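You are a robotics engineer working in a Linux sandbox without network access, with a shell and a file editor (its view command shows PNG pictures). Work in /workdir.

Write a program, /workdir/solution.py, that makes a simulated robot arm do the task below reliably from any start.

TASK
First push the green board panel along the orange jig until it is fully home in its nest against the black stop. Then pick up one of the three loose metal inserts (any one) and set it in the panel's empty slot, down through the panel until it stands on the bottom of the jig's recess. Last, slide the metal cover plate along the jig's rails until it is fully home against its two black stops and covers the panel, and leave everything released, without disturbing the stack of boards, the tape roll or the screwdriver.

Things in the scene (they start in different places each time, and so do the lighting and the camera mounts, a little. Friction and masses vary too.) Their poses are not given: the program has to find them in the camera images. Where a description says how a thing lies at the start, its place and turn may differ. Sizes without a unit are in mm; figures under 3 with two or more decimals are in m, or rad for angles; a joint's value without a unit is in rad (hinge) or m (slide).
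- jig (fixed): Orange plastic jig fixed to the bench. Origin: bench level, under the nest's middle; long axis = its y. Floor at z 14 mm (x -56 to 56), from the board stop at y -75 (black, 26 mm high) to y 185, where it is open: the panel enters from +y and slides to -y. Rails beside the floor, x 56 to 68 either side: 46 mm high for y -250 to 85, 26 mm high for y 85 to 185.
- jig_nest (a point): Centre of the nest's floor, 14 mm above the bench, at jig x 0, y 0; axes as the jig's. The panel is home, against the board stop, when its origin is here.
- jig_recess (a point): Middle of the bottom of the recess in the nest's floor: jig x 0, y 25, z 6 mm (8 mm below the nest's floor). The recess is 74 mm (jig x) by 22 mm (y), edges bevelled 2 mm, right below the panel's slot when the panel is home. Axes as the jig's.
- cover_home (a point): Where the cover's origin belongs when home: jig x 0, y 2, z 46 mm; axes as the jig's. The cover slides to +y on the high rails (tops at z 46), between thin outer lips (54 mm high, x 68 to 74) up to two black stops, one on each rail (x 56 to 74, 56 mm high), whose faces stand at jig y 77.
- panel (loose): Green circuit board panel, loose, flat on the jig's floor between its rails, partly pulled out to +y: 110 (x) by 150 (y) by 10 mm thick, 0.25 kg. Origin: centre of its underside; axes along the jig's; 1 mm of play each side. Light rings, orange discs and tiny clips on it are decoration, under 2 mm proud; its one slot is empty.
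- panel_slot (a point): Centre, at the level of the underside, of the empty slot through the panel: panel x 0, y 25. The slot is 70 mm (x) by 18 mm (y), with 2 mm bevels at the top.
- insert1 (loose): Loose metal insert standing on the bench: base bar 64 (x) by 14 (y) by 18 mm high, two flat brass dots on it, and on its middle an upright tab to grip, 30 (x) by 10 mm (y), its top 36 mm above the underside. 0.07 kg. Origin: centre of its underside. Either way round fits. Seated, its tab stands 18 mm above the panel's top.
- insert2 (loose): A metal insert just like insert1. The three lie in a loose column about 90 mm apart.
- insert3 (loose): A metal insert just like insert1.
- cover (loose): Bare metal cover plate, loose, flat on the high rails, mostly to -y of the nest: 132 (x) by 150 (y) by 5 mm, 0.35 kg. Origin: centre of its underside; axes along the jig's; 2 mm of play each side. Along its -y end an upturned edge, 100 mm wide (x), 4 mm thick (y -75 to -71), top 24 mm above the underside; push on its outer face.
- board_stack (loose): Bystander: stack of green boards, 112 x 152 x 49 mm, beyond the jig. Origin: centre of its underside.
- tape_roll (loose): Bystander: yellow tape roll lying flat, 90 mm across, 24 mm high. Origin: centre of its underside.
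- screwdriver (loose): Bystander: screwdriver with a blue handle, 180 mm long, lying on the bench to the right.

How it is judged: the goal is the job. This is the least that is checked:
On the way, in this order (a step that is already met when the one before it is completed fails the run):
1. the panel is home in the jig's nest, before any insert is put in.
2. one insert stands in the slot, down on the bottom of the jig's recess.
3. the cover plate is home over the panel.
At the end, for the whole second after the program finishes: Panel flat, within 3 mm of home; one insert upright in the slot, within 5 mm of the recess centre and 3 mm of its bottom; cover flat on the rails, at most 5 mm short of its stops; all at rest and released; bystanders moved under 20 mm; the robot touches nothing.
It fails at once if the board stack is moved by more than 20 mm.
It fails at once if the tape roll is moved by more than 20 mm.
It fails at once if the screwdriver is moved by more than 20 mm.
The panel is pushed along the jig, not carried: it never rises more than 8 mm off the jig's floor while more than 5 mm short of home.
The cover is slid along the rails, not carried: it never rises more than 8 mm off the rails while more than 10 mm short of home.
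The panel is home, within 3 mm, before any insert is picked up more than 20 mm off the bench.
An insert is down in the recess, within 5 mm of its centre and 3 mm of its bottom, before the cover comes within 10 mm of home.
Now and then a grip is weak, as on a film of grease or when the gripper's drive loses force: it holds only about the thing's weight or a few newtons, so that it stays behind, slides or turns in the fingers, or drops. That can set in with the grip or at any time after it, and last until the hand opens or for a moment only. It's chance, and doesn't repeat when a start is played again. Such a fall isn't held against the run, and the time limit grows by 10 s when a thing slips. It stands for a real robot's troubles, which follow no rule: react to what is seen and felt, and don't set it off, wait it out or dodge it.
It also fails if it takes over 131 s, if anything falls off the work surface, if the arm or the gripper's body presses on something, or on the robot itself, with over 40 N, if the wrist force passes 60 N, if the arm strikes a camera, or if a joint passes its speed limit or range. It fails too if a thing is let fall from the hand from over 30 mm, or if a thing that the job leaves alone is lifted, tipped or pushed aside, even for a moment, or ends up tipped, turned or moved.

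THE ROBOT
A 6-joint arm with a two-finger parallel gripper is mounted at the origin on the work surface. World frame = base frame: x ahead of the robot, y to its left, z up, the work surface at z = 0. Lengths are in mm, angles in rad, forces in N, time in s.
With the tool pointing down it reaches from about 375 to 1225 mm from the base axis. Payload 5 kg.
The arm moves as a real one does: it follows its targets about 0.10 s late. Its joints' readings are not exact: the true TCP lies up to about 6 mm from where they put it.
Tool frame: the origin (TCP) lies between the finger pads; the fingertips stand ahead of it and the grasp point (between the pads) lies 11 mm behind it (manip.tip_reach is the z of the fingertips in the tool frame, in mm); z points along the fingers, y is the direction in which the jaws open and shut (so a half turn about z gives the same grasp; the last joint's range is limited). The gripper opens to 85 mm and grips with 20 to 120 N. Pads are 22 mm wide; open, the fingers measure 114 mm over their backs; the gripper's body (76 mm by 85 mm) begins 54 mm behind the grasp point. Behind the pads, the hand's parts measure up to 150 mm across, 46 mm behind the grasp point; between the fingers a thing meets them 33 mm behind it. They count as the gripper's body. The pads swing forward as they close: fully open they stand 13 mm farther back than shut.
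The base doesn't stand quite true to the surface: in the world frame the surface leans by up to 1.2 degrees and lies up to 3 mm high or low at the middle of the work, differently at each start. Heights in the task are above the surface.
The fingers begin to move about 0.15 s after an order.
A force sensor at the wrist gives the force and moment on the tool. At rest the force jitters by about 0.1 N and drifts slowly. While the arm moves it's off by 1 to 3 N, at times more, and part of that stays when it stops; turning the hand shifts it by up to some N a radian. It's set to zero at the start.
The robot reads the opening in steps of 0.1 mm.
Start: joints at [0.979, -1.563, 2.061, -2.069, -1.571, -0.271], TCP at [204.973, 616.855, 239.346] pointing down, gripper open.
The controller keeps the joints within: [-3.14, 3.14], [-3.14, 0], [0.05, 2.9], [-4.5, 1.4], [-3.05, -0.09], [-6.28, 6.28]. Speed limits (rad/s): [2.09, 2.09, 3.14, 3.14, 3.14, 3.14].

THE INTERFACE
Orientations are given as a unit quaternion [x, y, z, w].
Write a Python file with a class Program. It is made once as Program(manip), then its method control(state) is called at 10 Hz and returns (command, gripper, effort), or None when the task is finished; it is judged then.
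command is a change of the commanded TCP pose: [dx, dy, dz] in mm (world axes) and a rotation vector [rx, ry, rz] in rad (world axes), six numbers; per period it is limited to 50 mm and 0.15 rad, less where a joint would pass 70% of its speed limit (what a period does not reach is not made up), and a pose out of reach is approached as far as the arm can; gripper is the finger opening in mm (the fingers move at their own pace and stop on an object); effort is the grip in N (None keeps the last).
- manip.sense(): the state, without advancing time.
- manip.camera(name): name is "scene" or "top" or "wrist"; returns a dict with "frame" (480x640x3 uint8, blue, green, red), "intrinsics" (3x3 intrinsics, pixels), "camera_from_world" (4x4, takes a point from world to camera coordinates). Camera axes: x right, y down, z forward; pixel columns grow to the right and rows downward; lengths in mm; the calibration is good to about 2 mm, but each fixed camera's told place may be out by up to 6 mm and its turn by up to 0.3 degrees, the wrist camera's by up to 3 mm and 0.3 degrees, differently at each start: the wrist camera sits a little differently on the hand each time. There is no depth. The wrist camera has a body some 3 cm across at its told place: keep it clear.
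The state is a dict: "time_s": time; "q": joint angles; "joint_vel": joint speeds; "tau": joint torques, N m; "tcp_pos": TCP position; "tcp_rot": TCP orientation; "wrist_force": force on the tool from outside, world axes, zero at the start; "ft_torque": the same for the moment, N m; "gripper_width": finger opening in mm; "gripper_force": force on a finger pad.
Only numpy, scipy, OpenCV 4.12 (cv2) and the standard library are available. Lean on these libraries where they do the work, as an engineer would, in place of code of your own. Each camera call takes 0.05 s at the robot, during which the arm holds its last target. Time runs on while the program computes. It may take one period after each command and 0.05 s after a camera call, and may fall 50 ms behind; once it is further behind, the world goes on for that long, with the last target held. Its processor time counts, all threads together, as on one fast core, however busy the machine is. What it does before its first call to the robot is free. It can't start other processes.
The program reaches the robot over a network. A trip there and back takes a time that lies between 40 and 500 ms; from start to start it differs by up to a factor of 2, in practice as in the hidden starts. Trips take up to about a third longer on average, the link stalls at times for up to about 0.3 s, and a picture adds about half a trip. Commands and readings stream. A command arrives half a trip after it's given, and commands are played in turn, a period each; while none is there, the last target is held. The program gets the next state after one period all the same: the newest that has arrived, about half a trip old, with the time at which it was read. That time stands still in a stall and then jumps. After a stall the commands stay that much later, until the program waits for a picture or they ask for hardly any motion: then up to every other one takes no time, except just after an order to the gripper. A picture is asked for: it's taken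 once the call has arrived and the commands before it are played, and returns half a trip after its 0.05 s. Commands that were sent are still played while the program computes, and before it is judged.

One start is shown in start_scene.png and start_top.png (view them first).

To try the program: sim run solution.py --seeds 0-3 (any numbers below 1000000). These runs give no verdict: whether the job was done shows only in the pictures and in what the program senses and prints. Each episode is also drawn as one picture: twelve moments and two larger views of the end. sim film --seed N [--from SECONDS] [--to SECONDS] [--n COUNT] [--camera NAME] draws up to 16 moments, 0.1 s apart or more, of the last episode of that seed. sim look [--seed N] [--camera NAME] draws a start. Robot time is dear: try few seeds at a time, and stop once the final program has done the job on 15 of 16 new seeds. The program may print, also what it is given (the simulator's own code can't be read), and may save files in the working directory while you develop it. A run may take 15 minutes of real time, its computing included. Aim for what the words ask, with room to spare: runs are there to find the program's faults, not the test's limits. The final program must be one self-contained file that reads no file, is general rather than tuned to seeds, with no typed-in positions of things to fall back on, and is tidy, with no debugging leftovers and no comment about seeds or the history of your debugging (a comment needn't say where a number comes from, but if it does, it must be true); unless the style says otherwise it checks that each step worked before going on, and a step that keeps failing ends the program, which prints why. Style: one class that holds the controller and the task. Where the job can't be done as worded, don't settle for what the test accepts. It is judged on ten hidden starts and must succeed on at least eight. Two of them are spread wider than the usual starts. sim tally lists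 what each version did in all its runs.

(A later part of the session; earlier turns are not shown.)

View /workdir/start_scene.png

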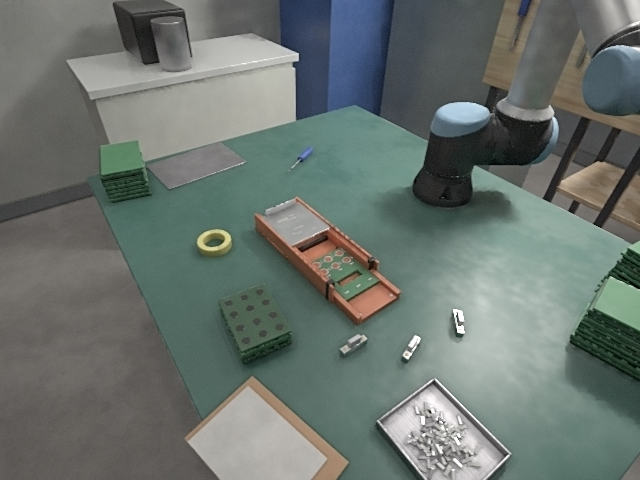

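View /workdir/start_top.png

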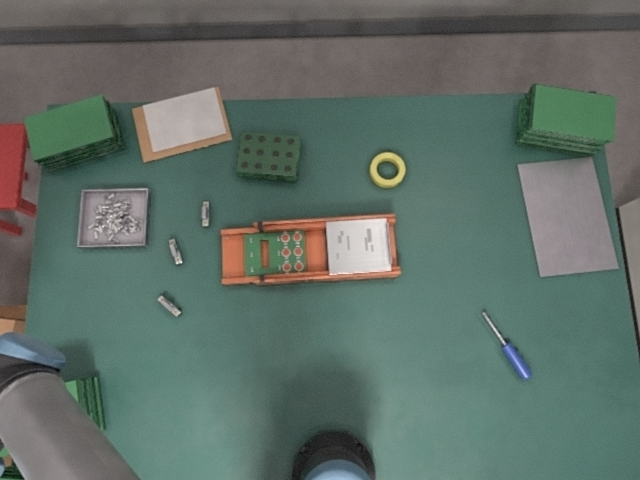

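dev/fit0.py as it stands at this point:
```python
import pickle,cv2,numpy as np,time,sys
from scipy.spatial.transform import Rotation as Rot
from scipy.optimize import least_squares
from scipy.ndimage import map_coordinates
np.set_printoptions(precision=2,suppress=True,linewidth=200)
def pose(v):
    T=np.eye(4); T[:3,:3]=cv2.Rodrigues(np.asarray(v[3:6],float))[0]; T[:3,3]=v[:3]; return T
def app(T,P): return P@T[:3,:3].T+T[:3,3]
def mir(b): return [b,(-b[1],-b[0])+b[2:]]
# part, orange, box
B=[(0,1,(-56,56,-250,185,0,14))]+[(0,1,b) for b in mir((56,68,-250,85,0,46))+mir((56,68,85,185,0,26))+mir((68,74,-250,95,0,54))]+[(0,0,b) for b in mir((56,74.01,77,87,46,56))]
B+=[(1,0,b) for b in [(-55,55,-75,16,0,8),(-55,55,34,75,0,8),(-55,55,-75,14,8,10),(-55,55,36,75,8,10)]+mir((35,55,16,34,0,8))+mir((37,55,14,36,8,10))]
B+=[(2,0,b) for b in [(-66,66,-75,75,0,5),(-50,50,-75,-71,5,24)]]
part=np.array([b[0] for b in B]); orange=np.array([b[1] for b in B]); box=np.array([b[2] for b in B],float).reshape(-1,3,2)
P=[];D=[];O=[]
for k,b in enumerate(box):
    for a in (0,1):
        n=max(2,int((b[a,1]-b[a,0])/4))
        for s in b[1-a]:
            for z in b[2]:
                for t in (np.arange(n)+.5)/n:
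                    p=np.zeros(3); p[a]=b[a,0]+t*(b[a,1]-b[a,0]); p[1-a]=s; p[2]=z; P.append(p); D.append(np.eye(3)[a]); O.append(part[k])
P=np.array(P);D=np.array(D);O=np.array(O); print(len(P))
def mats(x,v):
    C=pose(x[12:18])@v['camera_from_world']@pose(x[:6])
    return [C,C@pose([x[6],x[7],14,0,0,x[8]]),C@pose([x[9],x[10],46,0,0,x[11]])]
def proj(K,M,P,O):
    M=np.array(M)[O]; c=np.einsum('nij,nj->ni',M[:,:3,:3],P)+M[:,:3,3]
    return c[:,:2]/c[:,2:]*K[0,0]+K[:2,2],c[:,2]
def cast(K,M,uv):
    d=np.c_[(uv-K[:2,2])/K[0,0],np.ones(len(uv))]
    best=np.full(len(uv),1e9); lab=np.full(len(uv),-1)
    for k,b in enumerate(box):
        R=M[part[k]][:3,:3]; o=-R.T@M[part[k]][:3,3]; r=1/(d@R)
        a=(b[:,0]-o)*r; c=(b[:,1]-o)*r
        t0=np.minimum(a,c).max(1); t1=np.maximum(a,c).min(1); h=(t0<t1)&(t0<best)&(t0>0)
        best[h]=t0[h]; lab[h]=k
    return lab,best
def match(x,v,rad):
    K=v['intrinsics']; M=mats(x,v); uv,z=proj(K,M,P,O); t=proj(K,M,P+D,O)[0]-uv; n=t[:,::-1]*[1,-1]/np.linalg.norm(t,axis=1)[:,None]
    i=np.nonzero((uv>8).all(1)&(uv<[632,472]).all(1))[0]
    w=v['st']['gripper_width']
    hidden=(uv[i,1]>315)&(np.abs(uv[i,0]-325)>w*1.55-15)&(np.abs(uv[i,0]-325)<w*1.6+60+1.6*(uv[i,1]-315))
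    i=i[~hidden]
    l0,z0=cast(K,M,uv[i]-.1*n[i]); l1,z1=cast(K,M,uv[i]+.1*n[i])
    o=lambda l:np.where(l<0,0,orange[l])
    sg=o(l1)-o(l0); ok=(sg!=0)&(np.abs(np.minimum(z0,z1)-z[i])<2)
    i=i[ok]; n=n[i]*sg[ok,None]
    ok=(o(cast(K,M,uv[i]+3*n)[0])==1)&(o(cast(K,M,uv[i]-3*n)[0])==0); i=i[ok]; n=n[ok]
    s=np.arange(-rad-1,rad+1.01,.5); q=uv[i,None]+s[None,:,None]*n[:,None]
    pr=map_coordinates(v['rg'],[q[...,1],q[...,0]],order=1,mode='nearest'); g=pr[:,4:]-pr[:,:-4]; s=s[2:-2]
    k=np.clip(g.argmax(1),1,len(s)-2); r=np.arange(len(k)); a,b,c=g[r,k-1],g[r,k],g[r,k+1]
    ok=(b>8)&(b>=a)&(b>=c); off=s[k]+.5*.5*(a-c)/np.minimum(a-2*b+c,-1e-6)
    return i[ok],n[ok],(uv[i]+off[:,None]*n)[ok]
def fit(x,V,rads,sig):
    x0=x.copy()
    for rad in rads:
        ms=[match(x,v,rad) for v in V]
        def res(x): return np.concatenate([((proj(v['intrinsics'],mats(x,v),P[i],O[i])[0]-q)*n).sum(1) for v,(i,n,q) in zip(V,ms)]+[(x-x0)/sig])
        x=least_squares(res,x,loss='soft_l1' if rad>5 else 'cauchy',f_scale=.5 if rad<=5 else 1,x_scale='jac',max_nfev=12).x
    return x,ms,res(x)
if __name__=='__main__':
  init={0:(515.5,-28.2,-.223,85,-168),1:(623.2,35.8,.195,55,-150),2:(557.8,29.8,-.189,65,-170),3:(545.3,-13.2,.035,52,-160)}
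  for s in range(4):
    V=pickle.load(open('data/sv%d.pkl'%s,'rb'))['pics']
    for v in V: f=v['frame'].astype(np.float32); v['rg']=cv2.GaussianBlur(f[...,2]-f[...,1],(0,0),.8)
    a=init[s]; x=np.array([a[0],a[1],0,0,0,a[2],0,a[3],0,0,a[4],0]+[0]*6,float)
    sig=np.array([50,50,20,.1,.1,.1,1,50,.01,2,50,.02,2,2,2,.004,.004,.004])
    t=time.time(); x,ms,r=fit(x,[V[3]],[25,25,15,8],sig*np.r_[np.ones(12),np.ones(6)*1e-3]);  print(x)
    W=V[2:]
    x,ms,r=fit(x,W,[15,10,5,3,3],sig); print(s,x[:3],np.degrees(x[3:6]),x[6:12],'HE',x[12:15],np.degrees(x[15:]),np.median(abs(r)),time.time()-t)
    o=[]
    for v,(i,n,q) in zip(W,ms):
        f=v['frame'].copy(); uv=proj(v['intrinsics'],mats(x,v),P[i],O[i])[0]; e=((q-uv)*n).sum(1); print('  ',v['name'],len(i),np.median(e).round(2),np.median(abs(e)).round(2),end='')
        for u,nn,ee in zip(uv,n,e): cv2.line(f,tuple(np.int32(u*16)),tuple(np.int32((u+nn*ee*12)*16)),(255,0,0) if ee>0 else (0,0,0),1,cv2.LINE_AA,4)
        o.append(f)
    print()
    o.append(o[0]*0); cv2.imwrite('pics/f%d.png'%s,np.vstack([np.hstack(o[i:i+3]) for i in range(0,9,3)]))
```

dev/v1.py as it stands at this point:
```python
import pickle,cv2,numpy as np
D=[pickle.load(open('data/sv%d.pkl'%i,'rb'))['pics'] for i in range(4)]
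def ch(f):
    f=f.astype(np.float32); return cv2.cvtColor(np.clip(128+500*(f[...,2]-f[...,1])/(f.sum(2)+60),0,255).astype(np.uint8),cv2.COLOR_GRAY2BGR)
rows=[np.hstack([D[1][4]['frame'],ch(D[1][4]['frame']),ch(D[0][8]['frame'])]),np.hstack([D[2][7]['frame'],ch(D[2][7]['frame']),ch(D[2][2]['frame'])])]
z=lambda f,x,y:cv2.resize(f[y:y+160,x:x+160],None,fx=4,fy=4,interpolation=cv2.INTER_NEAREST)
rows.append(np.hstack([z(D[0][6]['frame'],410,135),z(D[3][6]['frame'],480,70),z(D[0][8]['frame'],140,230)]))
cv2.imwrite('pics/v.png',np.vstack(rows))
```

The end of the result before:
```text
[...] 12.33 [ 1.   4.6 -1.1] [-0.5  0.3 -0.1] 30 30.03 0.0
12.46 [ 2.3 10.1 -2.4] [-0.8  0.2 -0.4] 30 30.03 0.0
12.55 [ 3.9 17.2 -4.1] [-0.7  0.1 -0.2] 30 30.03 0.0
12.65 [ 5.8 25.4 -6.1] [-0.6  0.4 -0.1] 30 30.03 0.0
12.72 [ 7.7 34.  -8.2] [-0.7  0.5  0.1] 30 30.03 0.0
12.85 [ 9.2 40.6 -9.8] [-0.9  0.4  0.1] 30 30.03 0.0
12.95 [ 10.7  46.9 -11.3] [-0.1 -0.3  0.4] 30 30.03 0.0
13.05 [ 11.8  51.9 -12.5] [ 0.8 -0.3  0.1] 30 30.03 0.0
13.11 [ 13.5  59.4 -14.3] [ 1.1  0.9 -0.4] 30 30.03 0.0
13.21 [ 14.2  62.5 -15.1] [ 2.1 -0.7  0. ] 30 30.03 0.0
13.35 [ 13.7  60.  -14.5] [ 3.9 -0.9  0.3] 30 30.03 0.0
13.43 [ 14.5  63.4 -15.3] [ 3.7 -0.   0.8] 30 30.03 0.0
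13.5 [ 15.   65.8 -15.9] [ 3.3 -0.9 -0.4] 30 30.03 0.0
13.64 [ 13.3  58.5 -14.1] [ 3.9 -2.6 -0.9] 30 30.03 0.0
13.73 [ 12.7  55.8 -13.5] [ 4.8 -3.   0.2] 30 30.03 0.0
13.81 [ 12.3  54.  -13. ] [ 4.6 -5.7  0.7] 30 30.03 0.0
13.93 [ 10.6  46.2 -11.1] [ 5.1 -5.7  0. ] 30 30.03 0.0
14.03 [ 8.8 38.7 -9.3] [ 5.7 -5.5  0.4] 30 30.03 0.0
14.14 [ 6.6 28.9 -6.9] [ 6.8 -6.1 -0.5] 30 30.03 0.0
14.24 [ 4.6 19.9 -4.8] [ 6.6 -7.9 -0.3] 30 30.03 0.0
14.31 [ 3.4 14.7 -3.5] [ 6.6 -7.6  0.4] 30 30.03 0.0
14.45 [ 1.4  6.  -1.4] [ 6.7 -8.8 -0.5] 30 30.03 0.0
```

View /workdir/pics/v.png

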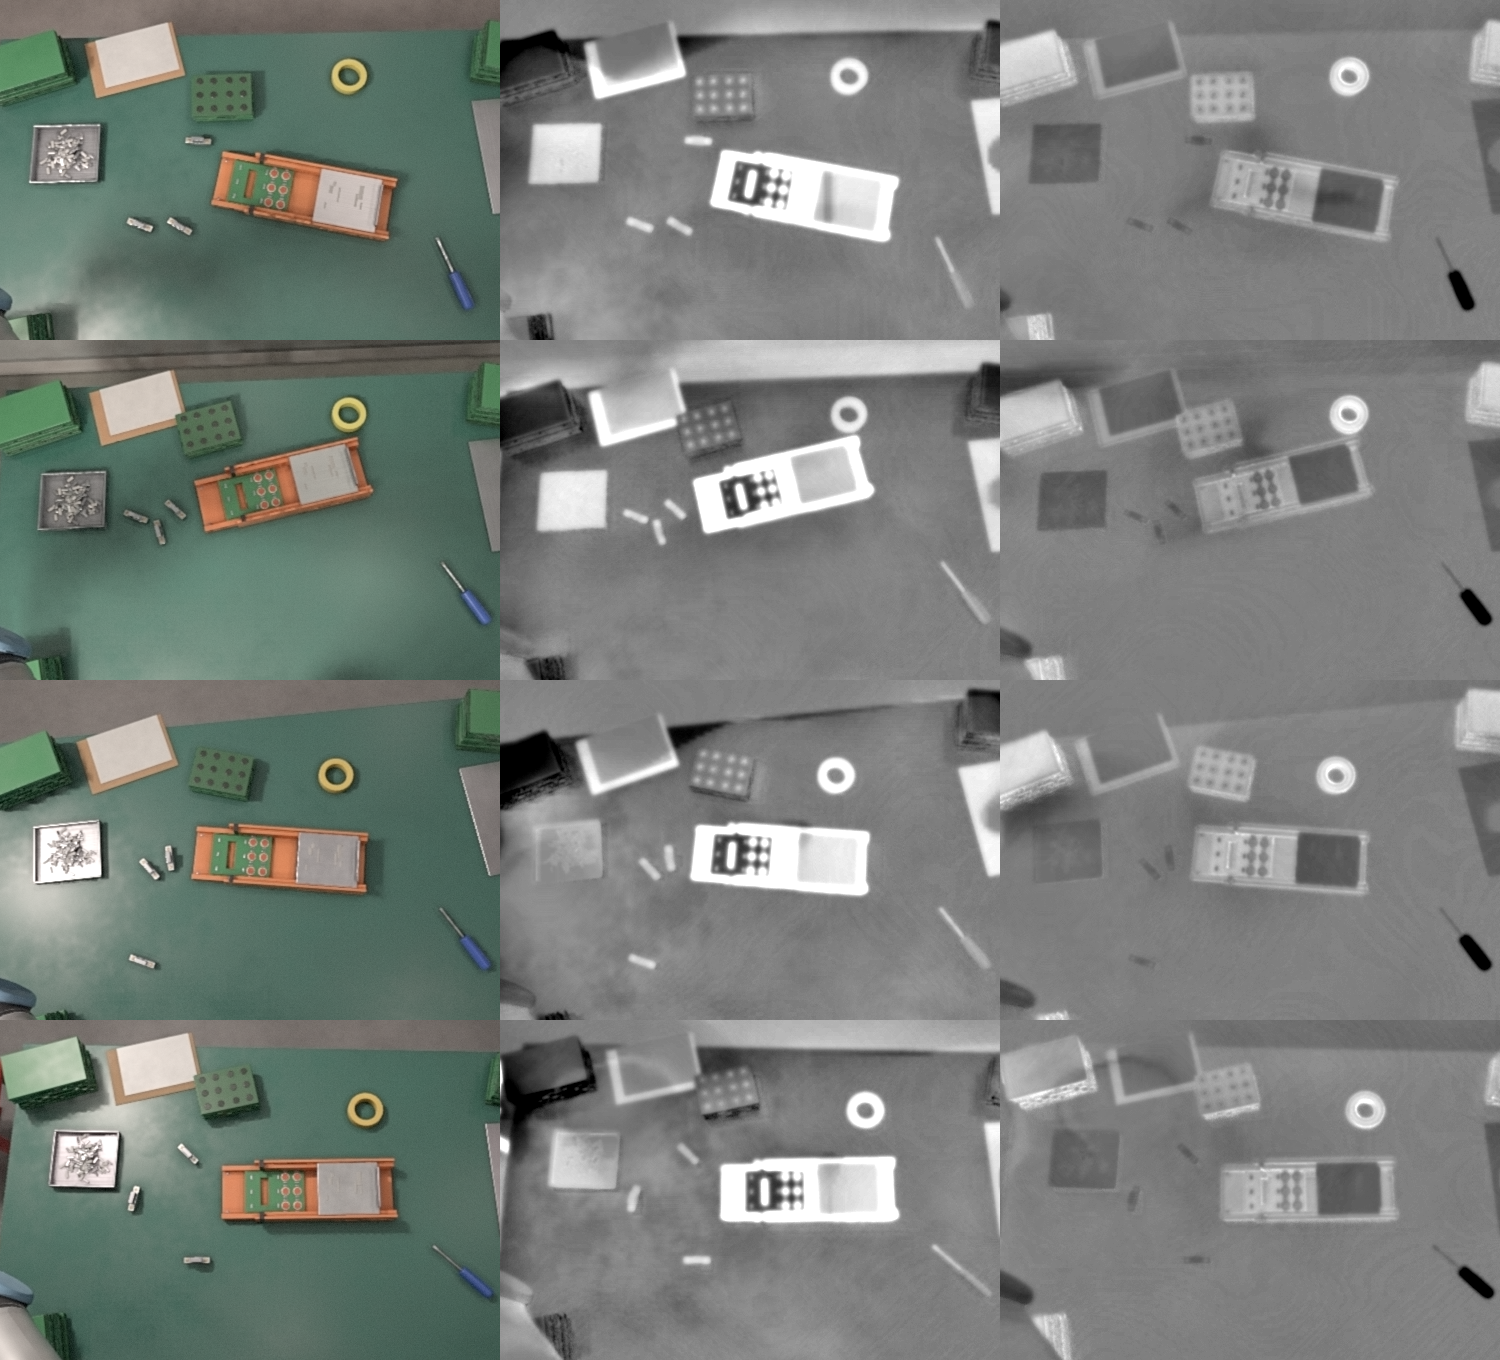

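```bash
cd /workdir; cat > solution.py <<'E'
"""Push the panel home, seat one insert through its slot, and slide the cover shut.

The top camera gives a first idea of the scene. A box model of jig, panel and cover is then
fitted to wrist pictures, together with the error of the wrist camera's mount. Inserts are
measured by their brass dots. Every push ends on force and is then checked in a picture.
Places are in the jig's frame (mm); the hand's place is that of its shut fingertips, and its
yaw is the angle from the jig's x axis to the tool's.
"""
from itertools import combinations

import cv2
import numpy as np
from scipy.ndimage import map_coordinates, uniform_filter1d
from scipy.optimize import least_squares
from scipy.spatial.transform import Rotation

PERIOD = 0.1
TRIES = 3
GRIP_TRIES = 5
GRIP_FORCE = 40.0
CONTACT_FORCE = 6.0
BLOCKED_FORCE = 18.0

FLOOR_Z, PANEL_TOP_Z, RAIL_Z, RECESS_Z = 14.0, 24.0, 46.0, 6.0
HALF_PLATE = 75.0           # half the length of panel and cover
COVER_HOME_Y = 2.0
SLOT_Y = 25.0
MOUTH = np.array([0.0, 195.0])
DOT_X, DOT_Z, DOT_RADIUS = 23.0, 18.0, 4.2      # brass dots, in the insert's frame
HALF_PAD = 11.0
GRIP_Z = 22.0               # fingertips above the underside of a held insert
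TRAVEL_Z = 105.0            # fingertips clear of everything at the jig
ACROSS, ALONG = 0.0, np.pi / 2                  # hand yaws
WIDE, AJAR, SHUT = 85.0, 32.0, 0.0              # finger openings

# The fitted model: jig pose in the world, (x, y, yaw) of panel and cover in the jig,
# correction of the wrist camera's pose, and relative correction of its focal length.
JIG, PANEL, COVER, MOUNT, FOCAL = slice(0, 6), slice(6, 9), slice(9, 12), slice(12, 18), 18
PANEL_Y, COVER_Y = 7, 10
PRIOR = np.array([20, 20, 5, .02, .02, .05, 1, 20, .01, 2, 20, .02,
                  2, 2, 2, .008, .008, .01, .01])

# (body: 0 jig, 1 panel, 2 cover; is orange; x range; y range; z range)
BOXES = [(0, True, (-56, 56), (-250, 185), (0, 14)),
         (1, False, (-55, 55), (-75, 75), (0, 10)),
         (2, False, (-66, 66), (-75, 75), (0, 5)),
         (2, False, (-50, 50), (-75, -71), (5, 24))]
BOXES += [(0, orange, sorted((side * x0, side * x1)), y, z) for side in (1, -1)
          for orange, (x0, x1), y, z in [(True, (56, 68), (-250, 85), (0, 46)),
                                         (True, (56, 68), (85, 185), (0, 26)),
                                         (True, (68, 74), (-250, 95), (0, 54)),
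                                         (False, (56, 74.01), (77, 87), (46, 56))]]


def pose(xyz_rotvec):
    matrix = np.eye(4)
    matrix[:3, :3] = cv2.Rodrigues(np.array(xyz_rotvec[3:], float))[0]
    matrix[:3, 3] = xyz_rotvec[:3]
    return matrix


def transform(matrix, points):
    return np.asarray(points) @ matrix[:3, :3].T + matrix[:3, 3]


def heading(yaw):
    return np.array([np.cos(yaw), np.sin(yaw)])


def axis_yaw(direction):
    """Angle of an undirected line, between -90 and 90 degrees."""
    return (np.arctan2(direction[1], direction[0]) + np.pi / 2) % np.pi - np.pi / 2


class Program:
    def __init__(self, manip):
        self.manip = manip
        self.state = None
        self.target_pos = self.target_rot = None
        self.opening = WIDE
        self.tip_offset = manip.tip_reach   # from the fingertips up to the TCP, set by touch
        self.model = np.zeros(len(PRIOR))
        self.slot = None                    # (x, y) and yaw of the slot with the panel home
        self.inserts = []                   # (x, y) and yaw of each insert, best first
        self.clearance = None               # distance to clutter on the bench, as a function
        self.edge_points, self.edge_dirs, self.edge_bodies = self.sample_edges()
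        self.steps = self.job()

    def control(self, state):
        self.state = state
        try:
            return next(self.steps), self.opening, GRIP_FORCE
        except StopIteration:
            print("Done: panel home, insert seated, cover home.")
        except RuntimeError as why:
            print(f"Stopped: {why}")
        return None

    # ------------------------------------------------------------------ the task

    def job(self):
        self.target_pos = np.array(self.state["tcp_pos"], float)
        self.target_rot = Rotation.from_quat(self.state["tcp_rot"])
        self.survey_bench()
        yield from self.measure_jig()
        yield from self.measure_fingertips()
        yield from self.bring_panel_home()
        yield from self.seat_insert()
        yield from self.bring_cover_home()

    def measure_jig(self):
        """Views at two heights and two yaws tell the jig's pose from the camera's error."""
        views = []
        for place, yaw in [((-50, 70, 150), ACROSS), ((0, -10, 240), ALONG),
                           ((0, 90, 120), ALONG)]:
            yield from self.move(place, yaw)
            views.append((yield from self.look()))
        self.model = self.fit(views, self.model, [JIG], (30, 20, 10))
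        self.model = self.fit(views, self.model, [JIG, PANEL, COVER, MOUNT, FOCAL], (10, 5, 3))

    def measure_fingertips(self):
        """Touch the panel's top: pictures cannot tell how high the camera sits on the hand."""
        y = self.model[PANEL_Y] + HALF_PLATE - 5
        self.opening = SHUT
        yield from self.move((0, y, 60), ALONG)
        yield from self.await_fingers()
        yield from self.move((0, y, PANEL_TOP_Z + 6), ALONG, speed=80)
        touch = yield from self.press((0, 0, -1), reach=13)
        if touch is None:
            raise RuntimeError("the panel's top is not where the pictures put it")
        self.tip_offset += touch[2] - PANEL_TOP_Z
        yield from self.move((0, y, PANEL_TOP_Z + 8), ALONG)

    def bring_panel_home(self):
        for _ in range(TRIES):
            reach = HALF_PLATE + HALF_PAD
            yield from self.push(self.model[PANEL_Y] + reach, reach, FLOOR_Z + 4)
            if (yield from self.panel_is_home()):
                return
        raise RuntimeError(f"the panel stays {self.model[PANEL_Y]:.1f} mm short of home")

    def panel_is_home(self):
        """Measure the panel and its slot, with the hand turned as it is for inserting."""
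        self.opening = WIDE
        yield from self.move((-45, 40, TRAVEL_Z), ACROSS)
        view = yield from self.look()
        seen = self.refit(view, PANEL)
        to_jig = np.linalg.inv(pose(self.model[JIG])) @ pose(seen[JIG]) @ self.bodies(seen)[1]
        self.slot = transform(to_jig, (0, SLOT_Y, 10))[:2], axis_yaw(to_jig[:2, 0])
        return abs(seen[PANEL_Y]) < 1.2

    def bring_cover_home(self):
        for _ in range(TRIES):
            reach = HALF_PLATE + HALF_PAD
            yield from self.push(self.model[COVER_Y] - reach, COVER_HOME_Y - reach, RAIL_Z + 3)
            self.opening = WIDE
            yield from self.move((0, -20, 160), ALONG)
            view = yield from self.look()
            short = COVER_HOME_Y - self.refit(view, COVER)[COVER_Y]
            if abs(short) < 2:
                return
        raise RuntimeError(f"the cover stays {short:.1f} mm short of home")

    def push(self, start_y, end_y, z):
        """Slide a plate along the jig with the side of the shut fingers until it meets its stop."""
        way = np.sign(-start_y)
        self.opening = SHUT
        yield from self.move((0, start_y - 8 * way, self.hand()[2]), ALONG)
        yield from self.await_fingers()
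        yield from self.move((0, start_y - 8 * way, z + 12), ALONG, speed=120)
        if (yield from self.move((0, start_y - 8 * way, z), ALONG, speed=25, guarded=True)):
            yield from self.move((0, start_y - 2 * way, z), ALONG, speed=25)
            if (yield from self.move((0, end_y - 4 * way, z), ALONG, speed=35, guarded=True)):
                yield from self.press((0, way, 0), reach=9)
        yield from self.move(self.hand() - (0, 6 * way, 0), ALONG)
        yield from self.rise()

    def seat_insert(self):
        """Pick and place until an insert is seen seated; one that slips is picked up anew."""
        spare = list(self.inserts)
        where, yaw = spare.pop(0)
        for attempt in range(GRIP_TRIES + 1):
            dots = yield from self.find_insert(where, yaw, [place for place, _ in spare])
            if dots is not None and self.is_seated(dots):
                return
            if attempt == GRIP_TRIES:
                break
            if dots is not None:
                where, yaw = yield from self.transfer(dots)
            elif spare:
                print("No upright insert here; trying another one.")
                where, yaw = spare.pop(0)
            else:
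                raise RuntimeError("no upright insert is left")
        raise RuntimeError(f"no insert was seated in {GRIP_TRIES} tries")

    def is_seated(self, dots):
        return (np.linalg.norm(dots.mean(0)[:2] - self.slot[0]) < 4.5
                and np.abs(dots[:, 2] - DOT_Z - RECESS_Z).max() < 2.2)

    def transfer(self, dots):
        """Take the insert to the slot. Returns where it was let go or lost, and its yaw."""
        centre, yaw = dots.mean(0), axis_yaw(dots[1] - dots[0])
        where, base = centre[:2], centre[2] - DOT_Z
        self.opening = AJAR
        yield from self.move((*where, TRAVEL_Z), yaw)
        yield from self.move((*where, base + GRIP_Z + 18), yaw, speed=120)
        reached = yield from self.move((*where, base + GRIP_Z), yaw, speed=30, guarded=True)
        if reached:
            for self.opening in (24, 18, 13, SHUT):
                yield np.zeros(6)
            yield from self.await_fingers()
        gripped = (yield from self.held_dot()) if reached and self.holding() else None
        if gripped is None:
            print("The grip missed the insert.")
            return (yield from self.release())

        route, carry_z = self.route_to_slot(where, yaw, base)
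        lifted = max(carry_z, base + GRIP_Z + 8)
        yield from self.move((*where, lifted), yaw, speed=60)
        dot = yield from self.held_dot()
        if self.slipped(dot, gripped):
            return (yield from self.set_down(base))
        for place, turn in route:
            if not (yield from self.move(place, turn, speed=110, carrying=True)):
                print("The insert dropped.")
                return (yield from self.release())
        dot = yield from self.held_dot()
        if self.slipped(dot, gripped):
            return (yield from self.set_down(PANEL_TOP_Z))

        slot, slot_yaw = self.slot
        over_slot = slot - (dot[0] - DOT_X, dot[1])
        yield from self.move((*over_slot, self.hand()[2]), slot_yaw, speed=60)
        yield from self.move((*over_slot, PANEL_TOP_Z + GRIP_Z + 2), slot_yaw, speed=40)
        yield from self.press((0, 0, -1), reach=PANEL_TOP_Z - RECESS_Z + 4)
        return (yield from self.release())

    def route_to_slot(self, where, yaw, base):
        """Waypoints to the flat of the panel beside the slot, and the height to start at.

        The insert is kept low and enters by the jig's open end, so that a fall is short.
        """
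        low = PANEL_TOP_Z + 7 + GRIP_Z
        beside = self.slot[0] + (0, 22)
        if base > RECESS_Z / 2 + 8 or self.in_jig(where):
            high = max(low, base + 7 + GRIP_Z)
            return [((*beside, high), self.slot[1]), ((*beside, low), self.slot[1])], high
        high = low if self.way_is_clear(where) else low + 33
        return [((*MOUTH, high), ACROSS), ((*MOUTH, low), ACROSS),
                ((*beside, low), self.slot[1])], high

    @staticmethod
    def in_jig(where):
        return abs(where[0]) < 74 and -250 < where[1] < 185

    def holding(self):
        return 7 < self.state["gripper_width"] < 13

    def slipped(self, dot, gripped):
        if dot is not None and np.linalg.norm(dot - gripped) < 1.2:
            return False
        print("The insert slipped in the fingers.")
        return True

    def set_down(self, surface_z):
        """Lower what may still be in the fingers onto the surface below and let it go."""
        if self.holding():
            yield from self.press((0, 0, -1), reach=self.hand()[2] - surface_z - GRIP_Z + 1)
        return (yield from self.release())

    def release(self):
        where, yaw = self.hand()[:2], self.hand_yaw()
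        self.opening = AJAR
        yield from self.await_fingers()
        yield from self.rise()
        return where, yaw

    def find_insert(self, where, yaw, others):
        """The two dots of the upright insert nearest a place, from a stereo pair, or None."""
        for _ in range(2):
            views = []
            for side in (-30, 30):
                spot = where - 70 * heading(yaw) + side * heading(yaw + np.pi / 2)
                yield from self.move((*spot, TRAVEL_Z + 10), yaw)
                views.append((yield from self.look()))
            points = self.triangulate_dots(*views)
            pairs = [np.array(pair) for pair in combinations(points, 2)
                     if self.is_insert(np.array(pair), views[0])]
            pairs = [pair for pair in pairs if all(
                np.linalg.norm(pair.mean(0)[:2] - other) > 15 for other in others)]
            if not pairs:
                return None
            dots = min(pairs, key=lambda pair: np.linalg.norm(pair.mean(0)[:2] - where))
            if np.linalg.norm(dots.mean(0)[:2] - where) < 20:
                break
            where, yaw = dots.mean(0)[:2], axis_yaw(dots[1] - dots[0])
        return dots

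    def held_dot(self):
        """Place of the held insert's front dot in the hand (along, across), or None."""
        view = yield from self.look()
        hand, yaw = self.hand(), self.hand_yaw()
        dots = self.on_plane(view, self.find_dots(view), hand[2] - GRIP_Z + DOT_Z) - hand[:2]
        dots = dots @ np.column_stack([heading(yaw), heading(yaw + np.pi / 2)])
        dots = dots[np.linalg.norm(dots - (DOT_X, 0), axis=1) < 6]
        return dots[0] if len(dots) else None

    # ------------------------------------------------------------------ motion

    def hand(self, tcp=None):
        """Place of the fingertips for a TCP position, by default the commanded one."""
        tcp = self.target_pos if tcp is None else tcp
        return transform(np.linalg.inv(pose(self.model[JIG])), tcp) - (0, 0, self.tip_offset)

    def hand_yaw(self):
        x_axis = pose(self.model[JIG])[:3, :3].T @ self.target_rot.apply([1, 0, 0])
        return np.arctan2(x_axis[1], x_axis[0])

    def step_to(self, pos, rot):
        command = np.r_[pos - self.target_pos, (rot * self.target_rot.inv()).as_rotvec()]
        self.target_pos, self.target_rot = pos, rot
        return command

    def move(self, place, yaw, speed=240.0, guarded=False, carrying=False):
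        """Straight smooth move. False if it is blocked (guarded) or loses its load (carrying)."""
        jig = pose(self.model[JIG])
        pos = transform(jig, np.add(place, (0, 0, self.tip_offset)))
        rot = Rotation.from_matrix(jig[:3, :3]) * Rotation.from_euler("xz", [np.pi, yaw])
        if guarded:
            yield from self.settle()
        start_pos, start_rot, rest = self.target_pos, self.target_rot, self.state["wrist_force"]
        turn = (rot * start_rot.inv()).as_rotvec()
        distance, angle = np.linalg.norm(pos - start_pos), np.linalg.norm(turn)
        duration = max(1.5 * distance / speed, np.sqrt(distance / 150),
                       1.5 * angle / 1.2, np.sqrt(angle / 1.2))
        count = int(np.ceil(duration / PERIOD))
        for t in np.linspace(0, 1, count + 1)[1:]:
            blocked = guarded and np.linalg.norm(self.state["wrist_force"] - rest) > BLOCKED_FORCE
            if blocked or (carrying and not self.holding()):
                yield from self.back_to(np.array(self.state["tcp_pos"]))
                return False
            share = t * t * (3 - 2 * t)
            yield self.step_to(start_pos + share * (pos - start_pos),
                               Rotation.from_rotvec(share * turn) * start_rot)
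        return True

    def back_to(self, pos):
        """Take back the commands that ran ahead of a reading."""
        count = 1 + int(np.linalg.norm(pos - self.target_pos) / 12)
        for point in np.linspace(self.target_pos, pos, count + 1)[1:]:
            yield self.step_to(point, self.target_rot)

    def rise(self):
        yield from self.move((*self.hand()[:2], TRAVEL_Z), self.hand_yaw(), speed=160)

    def press(self, direction, reach):
        """Creep until something resists. Returns the hand's place there, or None.

        The command never leads the last reading by much, which bounds the force however
        late the readings come.
        """
        direction = pose(self.model[JIG])[:3, :3] @ direction
        yield from self.settle()
        start, rest = self.target_pos, self.state["wrist_force"]
        for _ in range(int(10 * reach) + 30):
            at = np.array(self.state["tcp_pos"])
            if (rest - self.state["wrist_force"]) @ direction > CONTACT_FORCE:
                yield from self.back_to(at)
                return self.hand(at)
            if (at - start) @ direction > reach - 0.2:
                break
            room = min(2.0 - (self.target_pos - at) @ direction,
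                       reach - (self.target_pos - start) @ direction)
            yield self.step_to(self.target_pos + np.clip(room, 0, 0.4) * direction,
                               self.target_rot)
        return None

    def settle(self):
        """Wait until the arm is reported at rest on its target."""
        for _ in range(25):
            yield np.zeros(6)
            turn = (Rotation.from_quat(self.state["tcp_rot"]) * self.target_rot.inv()).magnitude()
            if np.linalg.norm(self.state["tcp_pos"] - self.target_pos) < 0.4 and turn < 0.003:
                return
        raise RuntimeError("the arm does not reach its target")

    def await_fingers(self):
        """Wait until the fingers are at their opening or rest on something."""
        last = None
        for _ in range(25):
            width = self.state["gripper_width"]
            gripping = (self.opening == SHUT and self.state["gripper_force"] > 1
                        and last is not None and abs(width - last) < 0.3)
            if abs(width - self.opening) < 1.5 or gripping:
                return
            last = width
            yield np.zeros(6)

    # ------------------------------------------------------------------ pictures

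    def picture(self, name):
        view = dict(self.manip.camera(name), wrist=name == "wrist")
        blue, green, red = cv2.split(cv2.GaussianBlur(view["frame"].astype(np.float32), (0, 0), 0.8))
        view.update(red=red - green, yellow=green - blue, light=(red + green + blue) / 3 + 20)
        return view

    def look(self):
        yield from self.settle()
        return self.picture("wrist")

    def camera(self, view, model=None):
        """Corrected camera-from-jig transform and intrinsics of a view."""
        model = self.model if model is None else model
        matrix, intrinsics = view["camera_from_world"] @ pose(model[JIG]), view["intrinsics"]
        if view["wrist"]:
            zoom = 1 + model[FOCAL]
            return pose(model[MOUNT]) @ matrix, intrinsics @ np.diag([zoom, zoom, 1])
        return matrix, intrinsics

    def project(self, view, points, model=None):
        matrix, intrinsics = self.camera(view, model)
        pixels = transform(matrix, points) @ intrinsics.T
        return pixels[..., :2] / pixels[..., 2:]

    def rays(self, view, pixels, model=None):
        """The camera's place and the directions, per unit of depth, of pixels."""
        matrix, intrinsics = self.camera(view, model)
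        directions = np.c_[pixels, np.ones(len(pixels))] @ np.linalg.inv(intrinsics).T
        return np.linalg.inv(matrix)[:3, 3], directions @ matrix[:3, :3]

    def on_plane(self, view, pixels, z):
        origin, directions = self.rays(view, pixels)
        return origin[:2] + directions[:, :2] * (z - origin[2]) / directions[:, 2:]

    def sample(self, view, image, xs, ys, z):
        """An image's values on a level grid, rows along y; NaN outside the picture."""
        x, y = np.meshgrid(xs, ys)
        pixels = self.project(view, np.dstack([x, y, np.full(x.shape, z)]))
        return map_coordinates(image, [pixels[..., 1], pixels[..., 0]], order=1, cval=np.nan)

    def survey_bench(self):
        """Rough places of everything, from the top camera."""
        view = self.picture("top")
        self.model[JIG] = self.find_jig(view)
        self.model[PANEL_Y] = self.find_plate(view, PANEL)
        self.model[COVER_Y] = self.find_plate(view, COVER)
        self.model = self.fit([view], self.model, [JIG, PANEL, COVER], (6, 4, 3))
        self.find_loose_inserts(view)

    def find_jig(self, view):
        """World pose of the orange patch of the jig's size; the green panel marks its +y end."""
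        orange = (view["red"] > 0.25 * view["light"]).astype(np.uint8)
        orange = cv2.morphologyEx(orange, cv2.MORPH_CLOSE, np.ones((7, 7), np.uint8))
        patches = []
        for outline in cv2.findContours(orange, cv2.RETR_EXTERNAL, cv2.CHAIN_APPROX_NONE)[0]:
            centre, size, angle = cv2.minAreaRect(
                self.on_plane(view, outline[:, 0], 30).astype(np.float32))
            misfit = abs(max(size) - 435) + abs(min(size) - 155)
            patches.append((misfit, centre, np.radians(angle + 90 * (size[1] > size[0]))))
        if not patches or min(patches)[0] > 70:
            raise RuntimeError("the jig is not in the top picture")
        _, centre, angle = min(patches)
        line = centre + np.outer(np.linspace(20, 180, 50), heading(angle))
        ends = [self.project(view, np.c_[xy, np.full(50, 30)]) for xy in (line, 2 * np.array(centre) - line)]
        green = [np.mean(map_coordinates(view["red"] / view["light"], end.T[::-1], order=1) < -0.1)
                 for end in ends]
        angle += np.pi * (green[1] > green[0])
        origin = centre + 32.5 * heading(angle)
        return (*origin, 0, 0, 0, (angle + np.pi / 2) % (2 * np.pi) - np.pi)

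    def find_plate(self, view, plate):
        """Rough y of panel or cover: the stretch of its length that hides the most orange."""
        if plate == PANEL:
            xs, z, (first, last) = np.linspace(-45, 45, 19), PANEL_TOP_Z, (-75, 183)
        else:
            xs, z, (first, last) = np.array([-62, -60, 60, 62]), RAIL_Z + 5, (-248, 77)
        ys = np.arange(first - HALF_PLATE, last + HALF_PLATE)
        redness = self.sample(view, view["red"] / view["light"], xs, ys, z).mean(1)
        hidden = np.nan_to_num(np.clip(0.22 - redness, -0.15, 0.15)) * (ys >= first) * (ys <= last)
        return ys[np.argmax(uniform_filter1d(hidden, int(2 * HALF_PLATE), mode="constant"))]

    def find_loose_inserts(self, view):
        """Rank the insert-sized patches on the bench by room for the fingers and way to go."""
        step = 2.0
        xs, ys = np.arange(-400, 400, step), np.arange(-100, 650, step)
        red, yellow, light = (np.nan_to_num(self.sample(view, view[name], xs, ys, DOT_Z + 4))
                              for name in ("red", "yellow", "light"))
        light = np.maximum(light, 20)
        small = cv2.morphologyEx(red, cv2.MORPH_TOPHAT, np.ones((21, 21), np.uint8))
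        count, labels = cv2.connectedComponents((small > 0.45 * -np.median(red)).astype(np.uint8))
        x, y = np.meshgrid(xs, ys)
        on_jig = (np.abs(x) < 90) & (y < 200)
        bulky = np.abs(yellow - np.median(yellow)) > 0.12 * light
        bulky = cv2.morphologyEx(bulky.astype(np.uint8), cv2.MORPH_OPEN, np.ones((3, 3), np.uint8))
        clutter = np.where(on_jig, y < 100, (bulky > 0) | (labels > 0))
        found = []
        for label in np.flatnonzero(np.bincount(labels.ravel()) * step ** 2 > 500)[1:]:
            patch = labels == label
            points = np.c_[x[patch], y[patch]]
            spread, axes = np.linalg.eigh(np.cov(points.T))
            width, length = np.sqrt(12 * spread)
            where, yaw = points.mean(0), axis_yaw(axes[:, 1])
            if not (50 < length < 80 and 9 < width < 28) or self.in_jig(where):
                continue
            own = cv2.dilate(patch.astype(np.uint8), np.ones((5, 5), np.uint8)) > 0
            free = step * cv2.distanceTransform((own | ~clutter).astype(np.uint8), cv2.DIST_L2, 3)

            def room(points):
                index = (np.array(points) - (xs[0], ys[0])).T[::-1] / step
                return map_coordinates(free, index, order=1, mode="nearest").min()

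            fingers = room([where + side * heading(yaw + np.pi / 2) for side in (-22, 22)])
            clear_way = room(np.linspace(where, MOUTH, 30)) > 40
            viewpoint = transform(pose(self.model[JIG]), (*(where - 70 * heading(yaw)), 0))
            cramped = max(0, 420 - np.linalg.norm(viewpoint[:2]))
            merit = (8 * min(fingers, 35) + 60 * clear_way - 2 * cramped
                     - 0.5 * np.linalg.norm(where - MOUTH))
            found.append((merit, where, yaw, clear_way))
        if not found:
            raise RuntimeError("no insert is in the top picture")
        found = sorted(found, key=lambda item: -item[0])[:3]
        self.inserts = [(where, yaw) for _, where, yaw, _ in found]
        self.clear_starts = [where for _, where, _, clear_way in found if clear_way]

    def way_is_clear(self, where):
        return any(np.linalg.norm(where - start) < 10 for start in self.clear_starts)

    @staticmethod
    def find_dots(view):
        """Pixel centres of round brass patches."""
        brass = ((view["yellow"] > 0.16 * view["light"]) & (view["red"] > -0.05 * view["light"]))
        centres = []
        for outline in cv2.findContours(brass.astype(np.uint8), cv2.RETR_LIST,
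                                        cv2.CHAIN_APPROX_NONE)[0]:
            moments = cv2.moments(outline)
            radius = cv2.minEnclosingCircle(outline)[1]
            if not 4 < radius < 20 or moments["m00"] < 0.6 * np.pi * radius ** 2:
                continue
            u, v = moments["m10"] / moments["m00"], moments["m01"] / moments["m00"]
            if view["red"][round(v), round(u)] < view["yellow"][round(v), round(u)]:
                centres.append((u, v))
        return np.array(centres).reshape(-1, 2)

    def triangulate_dots(self, first, second):
        projections = [intrinsics @ matrix[:3]
                       for matrix, intrinsics in map(self.camera, (first, second))]
        points, second_dots = [], self.find_dots(second)
        for a in self.find_dots(first):
            for b in second_dots:
                point = cv2.triangulatePoints(*projections, a, b).ravel()
                point = point[:3] / point[3]
                if 5 < point[2] < 80 and np.linalg.norm(self.project(first, point) - a) < 2:
                    points.append(point)
        return points

    def is_insert(self, dots, view):
        """Whether two dots lie as on an insert, with the bare metal of its tab between them."""
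        if abs(np.linalg.norm(dots[1] - dots[0]) - 2 * DOT_X) > 2:
            return False
        tab = self.project(view, np.linspace(*dots, 9)[3:6] + (0, 0, 18))
        redness = map_coordinates(view["red"] / view["light"], tab.T[::-1], order=1)
        return np.abs(redness).max() < 0.1

    # ------------------------------------------------------------------ model fitting

    @staticmethod
    def sample_edges():
        """Points on the level edges of the boxes, their directions and their bodies."""
        points, directions, bodies = [], [], []
        for body, _, *ranges in BOXES:
            for axis in (0, 1):
                grid = list(ranges)
                grid[axis] = np.arange(ranges[axis][0] + 2, ranges[axis][1], 5)
                edge = np.stack(np.meshgrid(*grid), -1).reshape(-1, 3)
                points.append(edge)
                directions.append(np.tile(np.eye(3)[axis], (len(edge), 1)))
                bodies.append(np.full(len(edge), body))
        return np.vstack(points), np.vstack(directions), np.concatenate(bodies)

    @staticmethod
    def bodies(model):
        """Jig-from-body transforms of jig, panel and cover."""
        return [np.eye(4)] + [pose((x, y, z, 0, 0, yaw)) for (x, y, yaw), z in
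                              ((model[PANEL], FLOOR_Z), (model[COVER], RAIL_Z))]

    def edges_in_jig(self, model, index, shift=0.0):
        matrices = np.array(self.bodies(model))[self.edge_bodies[index]]
        points = self.edge_points[index] + shift * self.edge_dirs[index]
        return np.einsum("nij,nj->ni", matrices[:, :3, :3], points) + matrices[:, :3, 3]

    def cast(self, view, model, pixels):
        """Whether the model shows orange at pixels, and at what depth."""
        origin, directions = self.rays(view, pixels, model)
        frames = [(transform(np.linalg.inv(matrix), origin), 1 / (directions @ matrix[:3, :3]))
                  for matrix in self.bodies(model)]
        depth, orange = np.full(len(pixels), np.inf), np.zeros(len(pixels), bool)
        for body, is_orange, *ranges in BOXES:
            start, slowness = frames[body]
            low, high = ((bound - start) * slowness for bound in np.transpose(ranges))
            enter, leave = np.minimum(low, high).max(1), np.maximum(low, high).min(1)
            hit = (enter < leave) & (enter < depth)
            depth[hit], orange[hit] = enter[hit], is_orange
        return orange, depth

    def match_edges(self, view, model, radius):
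        """Pair visible borders of orange in the model with steps of redness in the picture."""
        points = self.edges_in_jig(model, slice(None))
        pixels = self.project(view, points, model)
        tangents = self.project(view, self.edges_in_jig(model, slice(None), 1.0), model) - pixels
        normals = tangents[:, ::-1] * (1, -1) / np.linalg.norm(tangents, axis=1, keepdims=True)
        usable = ((pixels > 6) & (pixels < np.array(view["red"].shape[::-1]) - 6)).all(1)
        if view["wrist"]:
            usable &= (pixels[:, 1] < 330) | (np.abs(pixels[:, 0] - 325) < 115)    # open fingers
        index = np.flatnonzero(usable)
        pixels, normals = pixels[index], normals[index]
        (before, depth0), (after, depth1), (far_before, _), (far_after, _) = (
            self.cast(view, model, pixels + offset * normals) for offset in (-0.1, 0.1, -2, 2))
        depth = transform(self.camera(view, model)[0], points[index])[:, 2]
        border = ((before != after) & (before == far_before) & (after == far_after)
                  & (np.abs(np.minimum(depth0, depth1) - depth) < 2))
        index, pixels = index[border], pixels[border]
        normals = (normals * np.where(after, 1, -1)[:, None])[border]

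        offsets = np.arange(-radius - 1, radius + 1.1, 0.5)
        line = pixels[:, None] + offsets[:, None] * normals[:, None]
        profile = map_coordinates(view["red"], [line[..., 1], line[..., 0]], order=1, mode="nearest")
        rise, offsets = profile[:, 4:] - profile[:, :-4], offsets[2:-2]
        peak = np.clip(rise.argmax(1), 1, len(offsets) - 2)
        a, b, c = (rise[np.arange(len(peak)), peak + k] for k in (-1, 0, 1))
        shift = offsets[peak] + 0.25 * (a - c) / np.minimum(a - 2 * b + c, -1e-6)
        found = (b > 6) & (b >= a) & (b >= c)
        return index[found], normals[found], (pixels + shift[:, None] * normals)[found], len(index)

    def fit(self, views, model, groups, radii):
        """Fit the given groups of the model to the views, searching ever closer to its edges."""
        free = np.r_[tuple(groups)]
        start, model = model[free], model.copy()

        def residuals(values):
            model[free] = values
            errors = [((self.project(view, self.edges_in_jig(model, index), model) - seen)
                       * normals).sum(1) for view, (index, normals, seen, _) in zip(views, matches)]
            return np.concatenate(errors + [(values - start) / PRIOR[free]])

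        for radius in radii:
            matches = [self.match_edges(view, model, radius) for view in views]
            result = least_squares(residuals, model[free], x_scale=PRIOR[free], max_nfev=10,
                                   loss="cauchy", f_scale=max(0.5, radius / 5))
            model[free] = result.x
        agreeing = np.sum(np.abs(result.fun[:-len(free)]) < 2)
        if agreeing < max(40, 0.5 * sum(match[3] for match in matches)):
            raise RuntimeError("the pictures do not match the jig")
        return model

    def refit(self, view, plate):
        """Find a plate again after it has moved. Returns the model as this view sees it."""
        self.model[plate] = 0, self.find_plate(view, plate), 0
        seen = self.fit([view], self.model, [JIG, plate], (10, 5, 3))
        self.model[plate] = seen[plate]
        return seen
E
cat > dev/wrap.py <<'E'
import sys,os,pickle,time,numpy as np,importlib.util
sp=importlib.util.spec_from_file_location('sol','/workdir/solution.py'); sol=importlib.util.module_from_spec(sp); sp.loader.exec_module(sol)
np.set_printoptions(precision=2,suppress=True,linewidth=200)
Base=sol.Program
class Program(Base):
    def __init__(s,m):
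        s.pics=[];s.log=[]; super().__init__(m)
    def say(s,*a): print('%5.1f'%s.state['time_s'],*a)
    def control(s,st):
        try: r=super().control(st)
        except Exception:
            import traceback; traceback.print_exc(file=sys.stdout); r=None
        s.log.append((st,s.target_pos.copy(),s.opening))
        if r is None:
            pickle.dump(dict(pics=s.pics,log=s.log),open('/workdir/data/run_%d.pkl'%os.getpid(),'wb')); print('log',os.getpid())
        return r
    def picture(s,n):
        v=super().picture(n); s.pics.append({**{k:v[k] for k in('frame','intrinsics','camera_from_world','wrist')},'name':'%.1f'%s.state['time_s'],'model':s.model.copy()}); return v
    def fit(s,v,m,g,r):
        t=time.process_time(); o=super().fit(v,m,g,r)
        if len(g)!=1: s.say('fit',o[:3],np.degrees(o[3:6]),'panel',o[6:8],np.degrees(o[8]).round(2),'cover',o[9:11],*(('mount',o[12:15],np.degrees(o[15:18]),(o[18]*100).round(2)) if len(g)>3 else ()),'%.2fs'%(time.process_time()-t))
        return o
    def find_loose_inserts(s,v):
        super().find_loose_inserts(v); s.say('inserts',[(w.round().tolist(),round(np.degrees(y))) for w,y in s.inserts],'clear',len(s.clear_starts))
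    def press(s,d,reach,**k):
        a=s.hand(); r=yield from super().press(d,reach,**k); s.say('press',d,'from',a,'->',r); return r
    def find_insert(s,*a):
        r=yield from super().find_insert(*a); s.say('dots',None if r is None else (r.mean(0),r[:,2],round(float(np.linalg.norm(r[0]-r[1])),2),round(np.degrees(sol.axis_yaw(r[0]-r[1])),1)),'slot',s.slot[0]); return r
    def held_dot(s):
        r=yield from super().held_dot(); s.say('held',r,round(s.state['gripper_width'],1),round(s.state['gripper_force'],1)); return r
E
cat > dev/off.py <<'E'
import sys,pickle,cv2,numpy as np
sys.path.insert(0,'/workdir/dev'); import wrap
class M:
    tip_reach=8.
    def camera(s,n): return s.v
for k in range(4):
    V=pickle.load(open('data/sv%d.pkl'%k,'rb'))['pics']; m=M(); p=wrap.Program(m); p.state={'time_s':0}
    m.v=V[0]; p.survey_bench()
    W=[]
    for i in (3,4,7,2,6): m.v=V[i]; W.append(p.picture('wrist'))
    p.model=p.fit(W[:3],p.model,[wrap.sol.JIG],(30,20,10)); p.model=p.fit(W[:3],p.model,[slice(0,6),slice(6,9),slice(9,12),slice(12,18),18],(10,5,3))
    print(p.find_plate(W[1],wrap.sol.PANEL),p.find_plate(W[0],wrap.sol.COVER))
    print(p.on_plane(W[3],p.find_dots(W[3]),18).tolist(),np.array(p.triangulate_dots(W[3],W[4])))
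E
python3 dev/off.py
```

```text
  0.0 fit [512.85 -24.03   9.67] [  0.22   1.18 -12.48] panel [-1.2  73.53] 0.7 cover [  -3.66 -140.76] 0.11s
  0.0 inserts [([84.0, 250.0], -81), ([-137.0, 247.0], 72), ([-152.0, 343.0], 81)] clear 2
  0.0 fit [507.78 -22.1    1.99] [  0.4    0.01 -11.45] panel [ 0.02 75.3 ] -0.07 cover [   0.03 -142.94] mount [1.48 1.19 0.5 ] [ 0.14 -0.09 -0.41] 0.07 1.37s
76.0 -140.0
[[-142.31940975197398, 227.32374162403923], [90.00711621685222, 229.60565532709506], [-126.23247303997465, 272.4819612874468], [84.54594177764147, 277.289166750577], [-153.51381412274597, 323.75347165314105]] [[ 90.11 229.18  16.81]
 [ 85.01 277.12  15.79]]
  0.0 fit [620.37  38.53   1.73] [-0.15  2.12 11.26] panel [-0.57 49.38] 0.9 cover [  -3.57 -140.08] 0.20s
  0.0 inserts [([5.0, 246.0], 35), ([-43.0, 297.0], 5), ([11.0, 348.0], 55)] clear 1
  0.0 fit [624.48  32.86  -2.44] [-0.2   1.   12.06] panel [ 0.14 50.92] -0.07 cover [  -0.18 -142.8 ] mount [-1.39  0.48  0.28] [ 0.03 -0.01 -0.36] 0.14 1.30s
51.0 -139.0
[[-15.22162764055481, 301.5732704140143], [1.611209765310049, 330.882365723344], [29.07124854337217, 369.75797958570814]] [[-15.22 302.09  23.22]
 [  1.32 330.02  37.29]]
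  0.0 fit [555.53  33.97   8.53] [ -0.09   0.09 -10.38] panel [-0.16 65.46] 1.47 cover [  -4.73 -151.39] 0.25s
  0.0 inserts [([-19.0, 245.0], 15), ([-282.0, 281.0], 76), ([-52.0, 292.0], 49)] clear 1
  0.0 fit [547.56  36.67  -0.94] [ 0.48 -0.24 -9.4 ] panel [-0.11 66.07] 0.04 cover [  -0.03 -155.32] mount [0.96 1.94 0.36] [0.23 0.06 0.  ] -0.27 1.35s
67.0 -152.0
[[-39.47427143927893, 241.71445371406136], [7.145205992241548, 253.40101093343276], [-64.12342522914203, 278.03709069465503], [-31.265278286514018, 313.1244388949466]] [[-39.38 242.44  20.3 ]
 [  6.8  253.41  17.62]
 [-62.87 278.79  23.56]
 [-30.13 313.25  25.77]]
  0.0 fit [546.91 -10.29   3.32] [-0.27 -1.05  2.2 ] panel [-0.38 50.  ] 0.65 cover [  -4.37 -132.41] 0.26s
  0.0 inserts [([101.0, 273.0], 44), ([-14.0, 410.0], -10), ([-174.0, 244.0], 84)] clear 3
  0.0 fit [543.98  -3.01  -2.26] [-0.13 -1.1   2.68] panel [ 0.14 51.15] -0.0 cover [  -0.08 -134.58] mount [0.19 0.54 0.16] [ 0.33  0.05 -0.45] 0.25 1.45s
52.0 -132.0
[[-170.58492591639651, 222.378615615042], [88.36819551743642, 256.40205143544335], [-169.6661541489177, 270.50208951458364], [122.4352749477409, 290.1665475482569]] [[ 88.93 256.55  16.22]
 [121.93 290.82  19.61]]
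```

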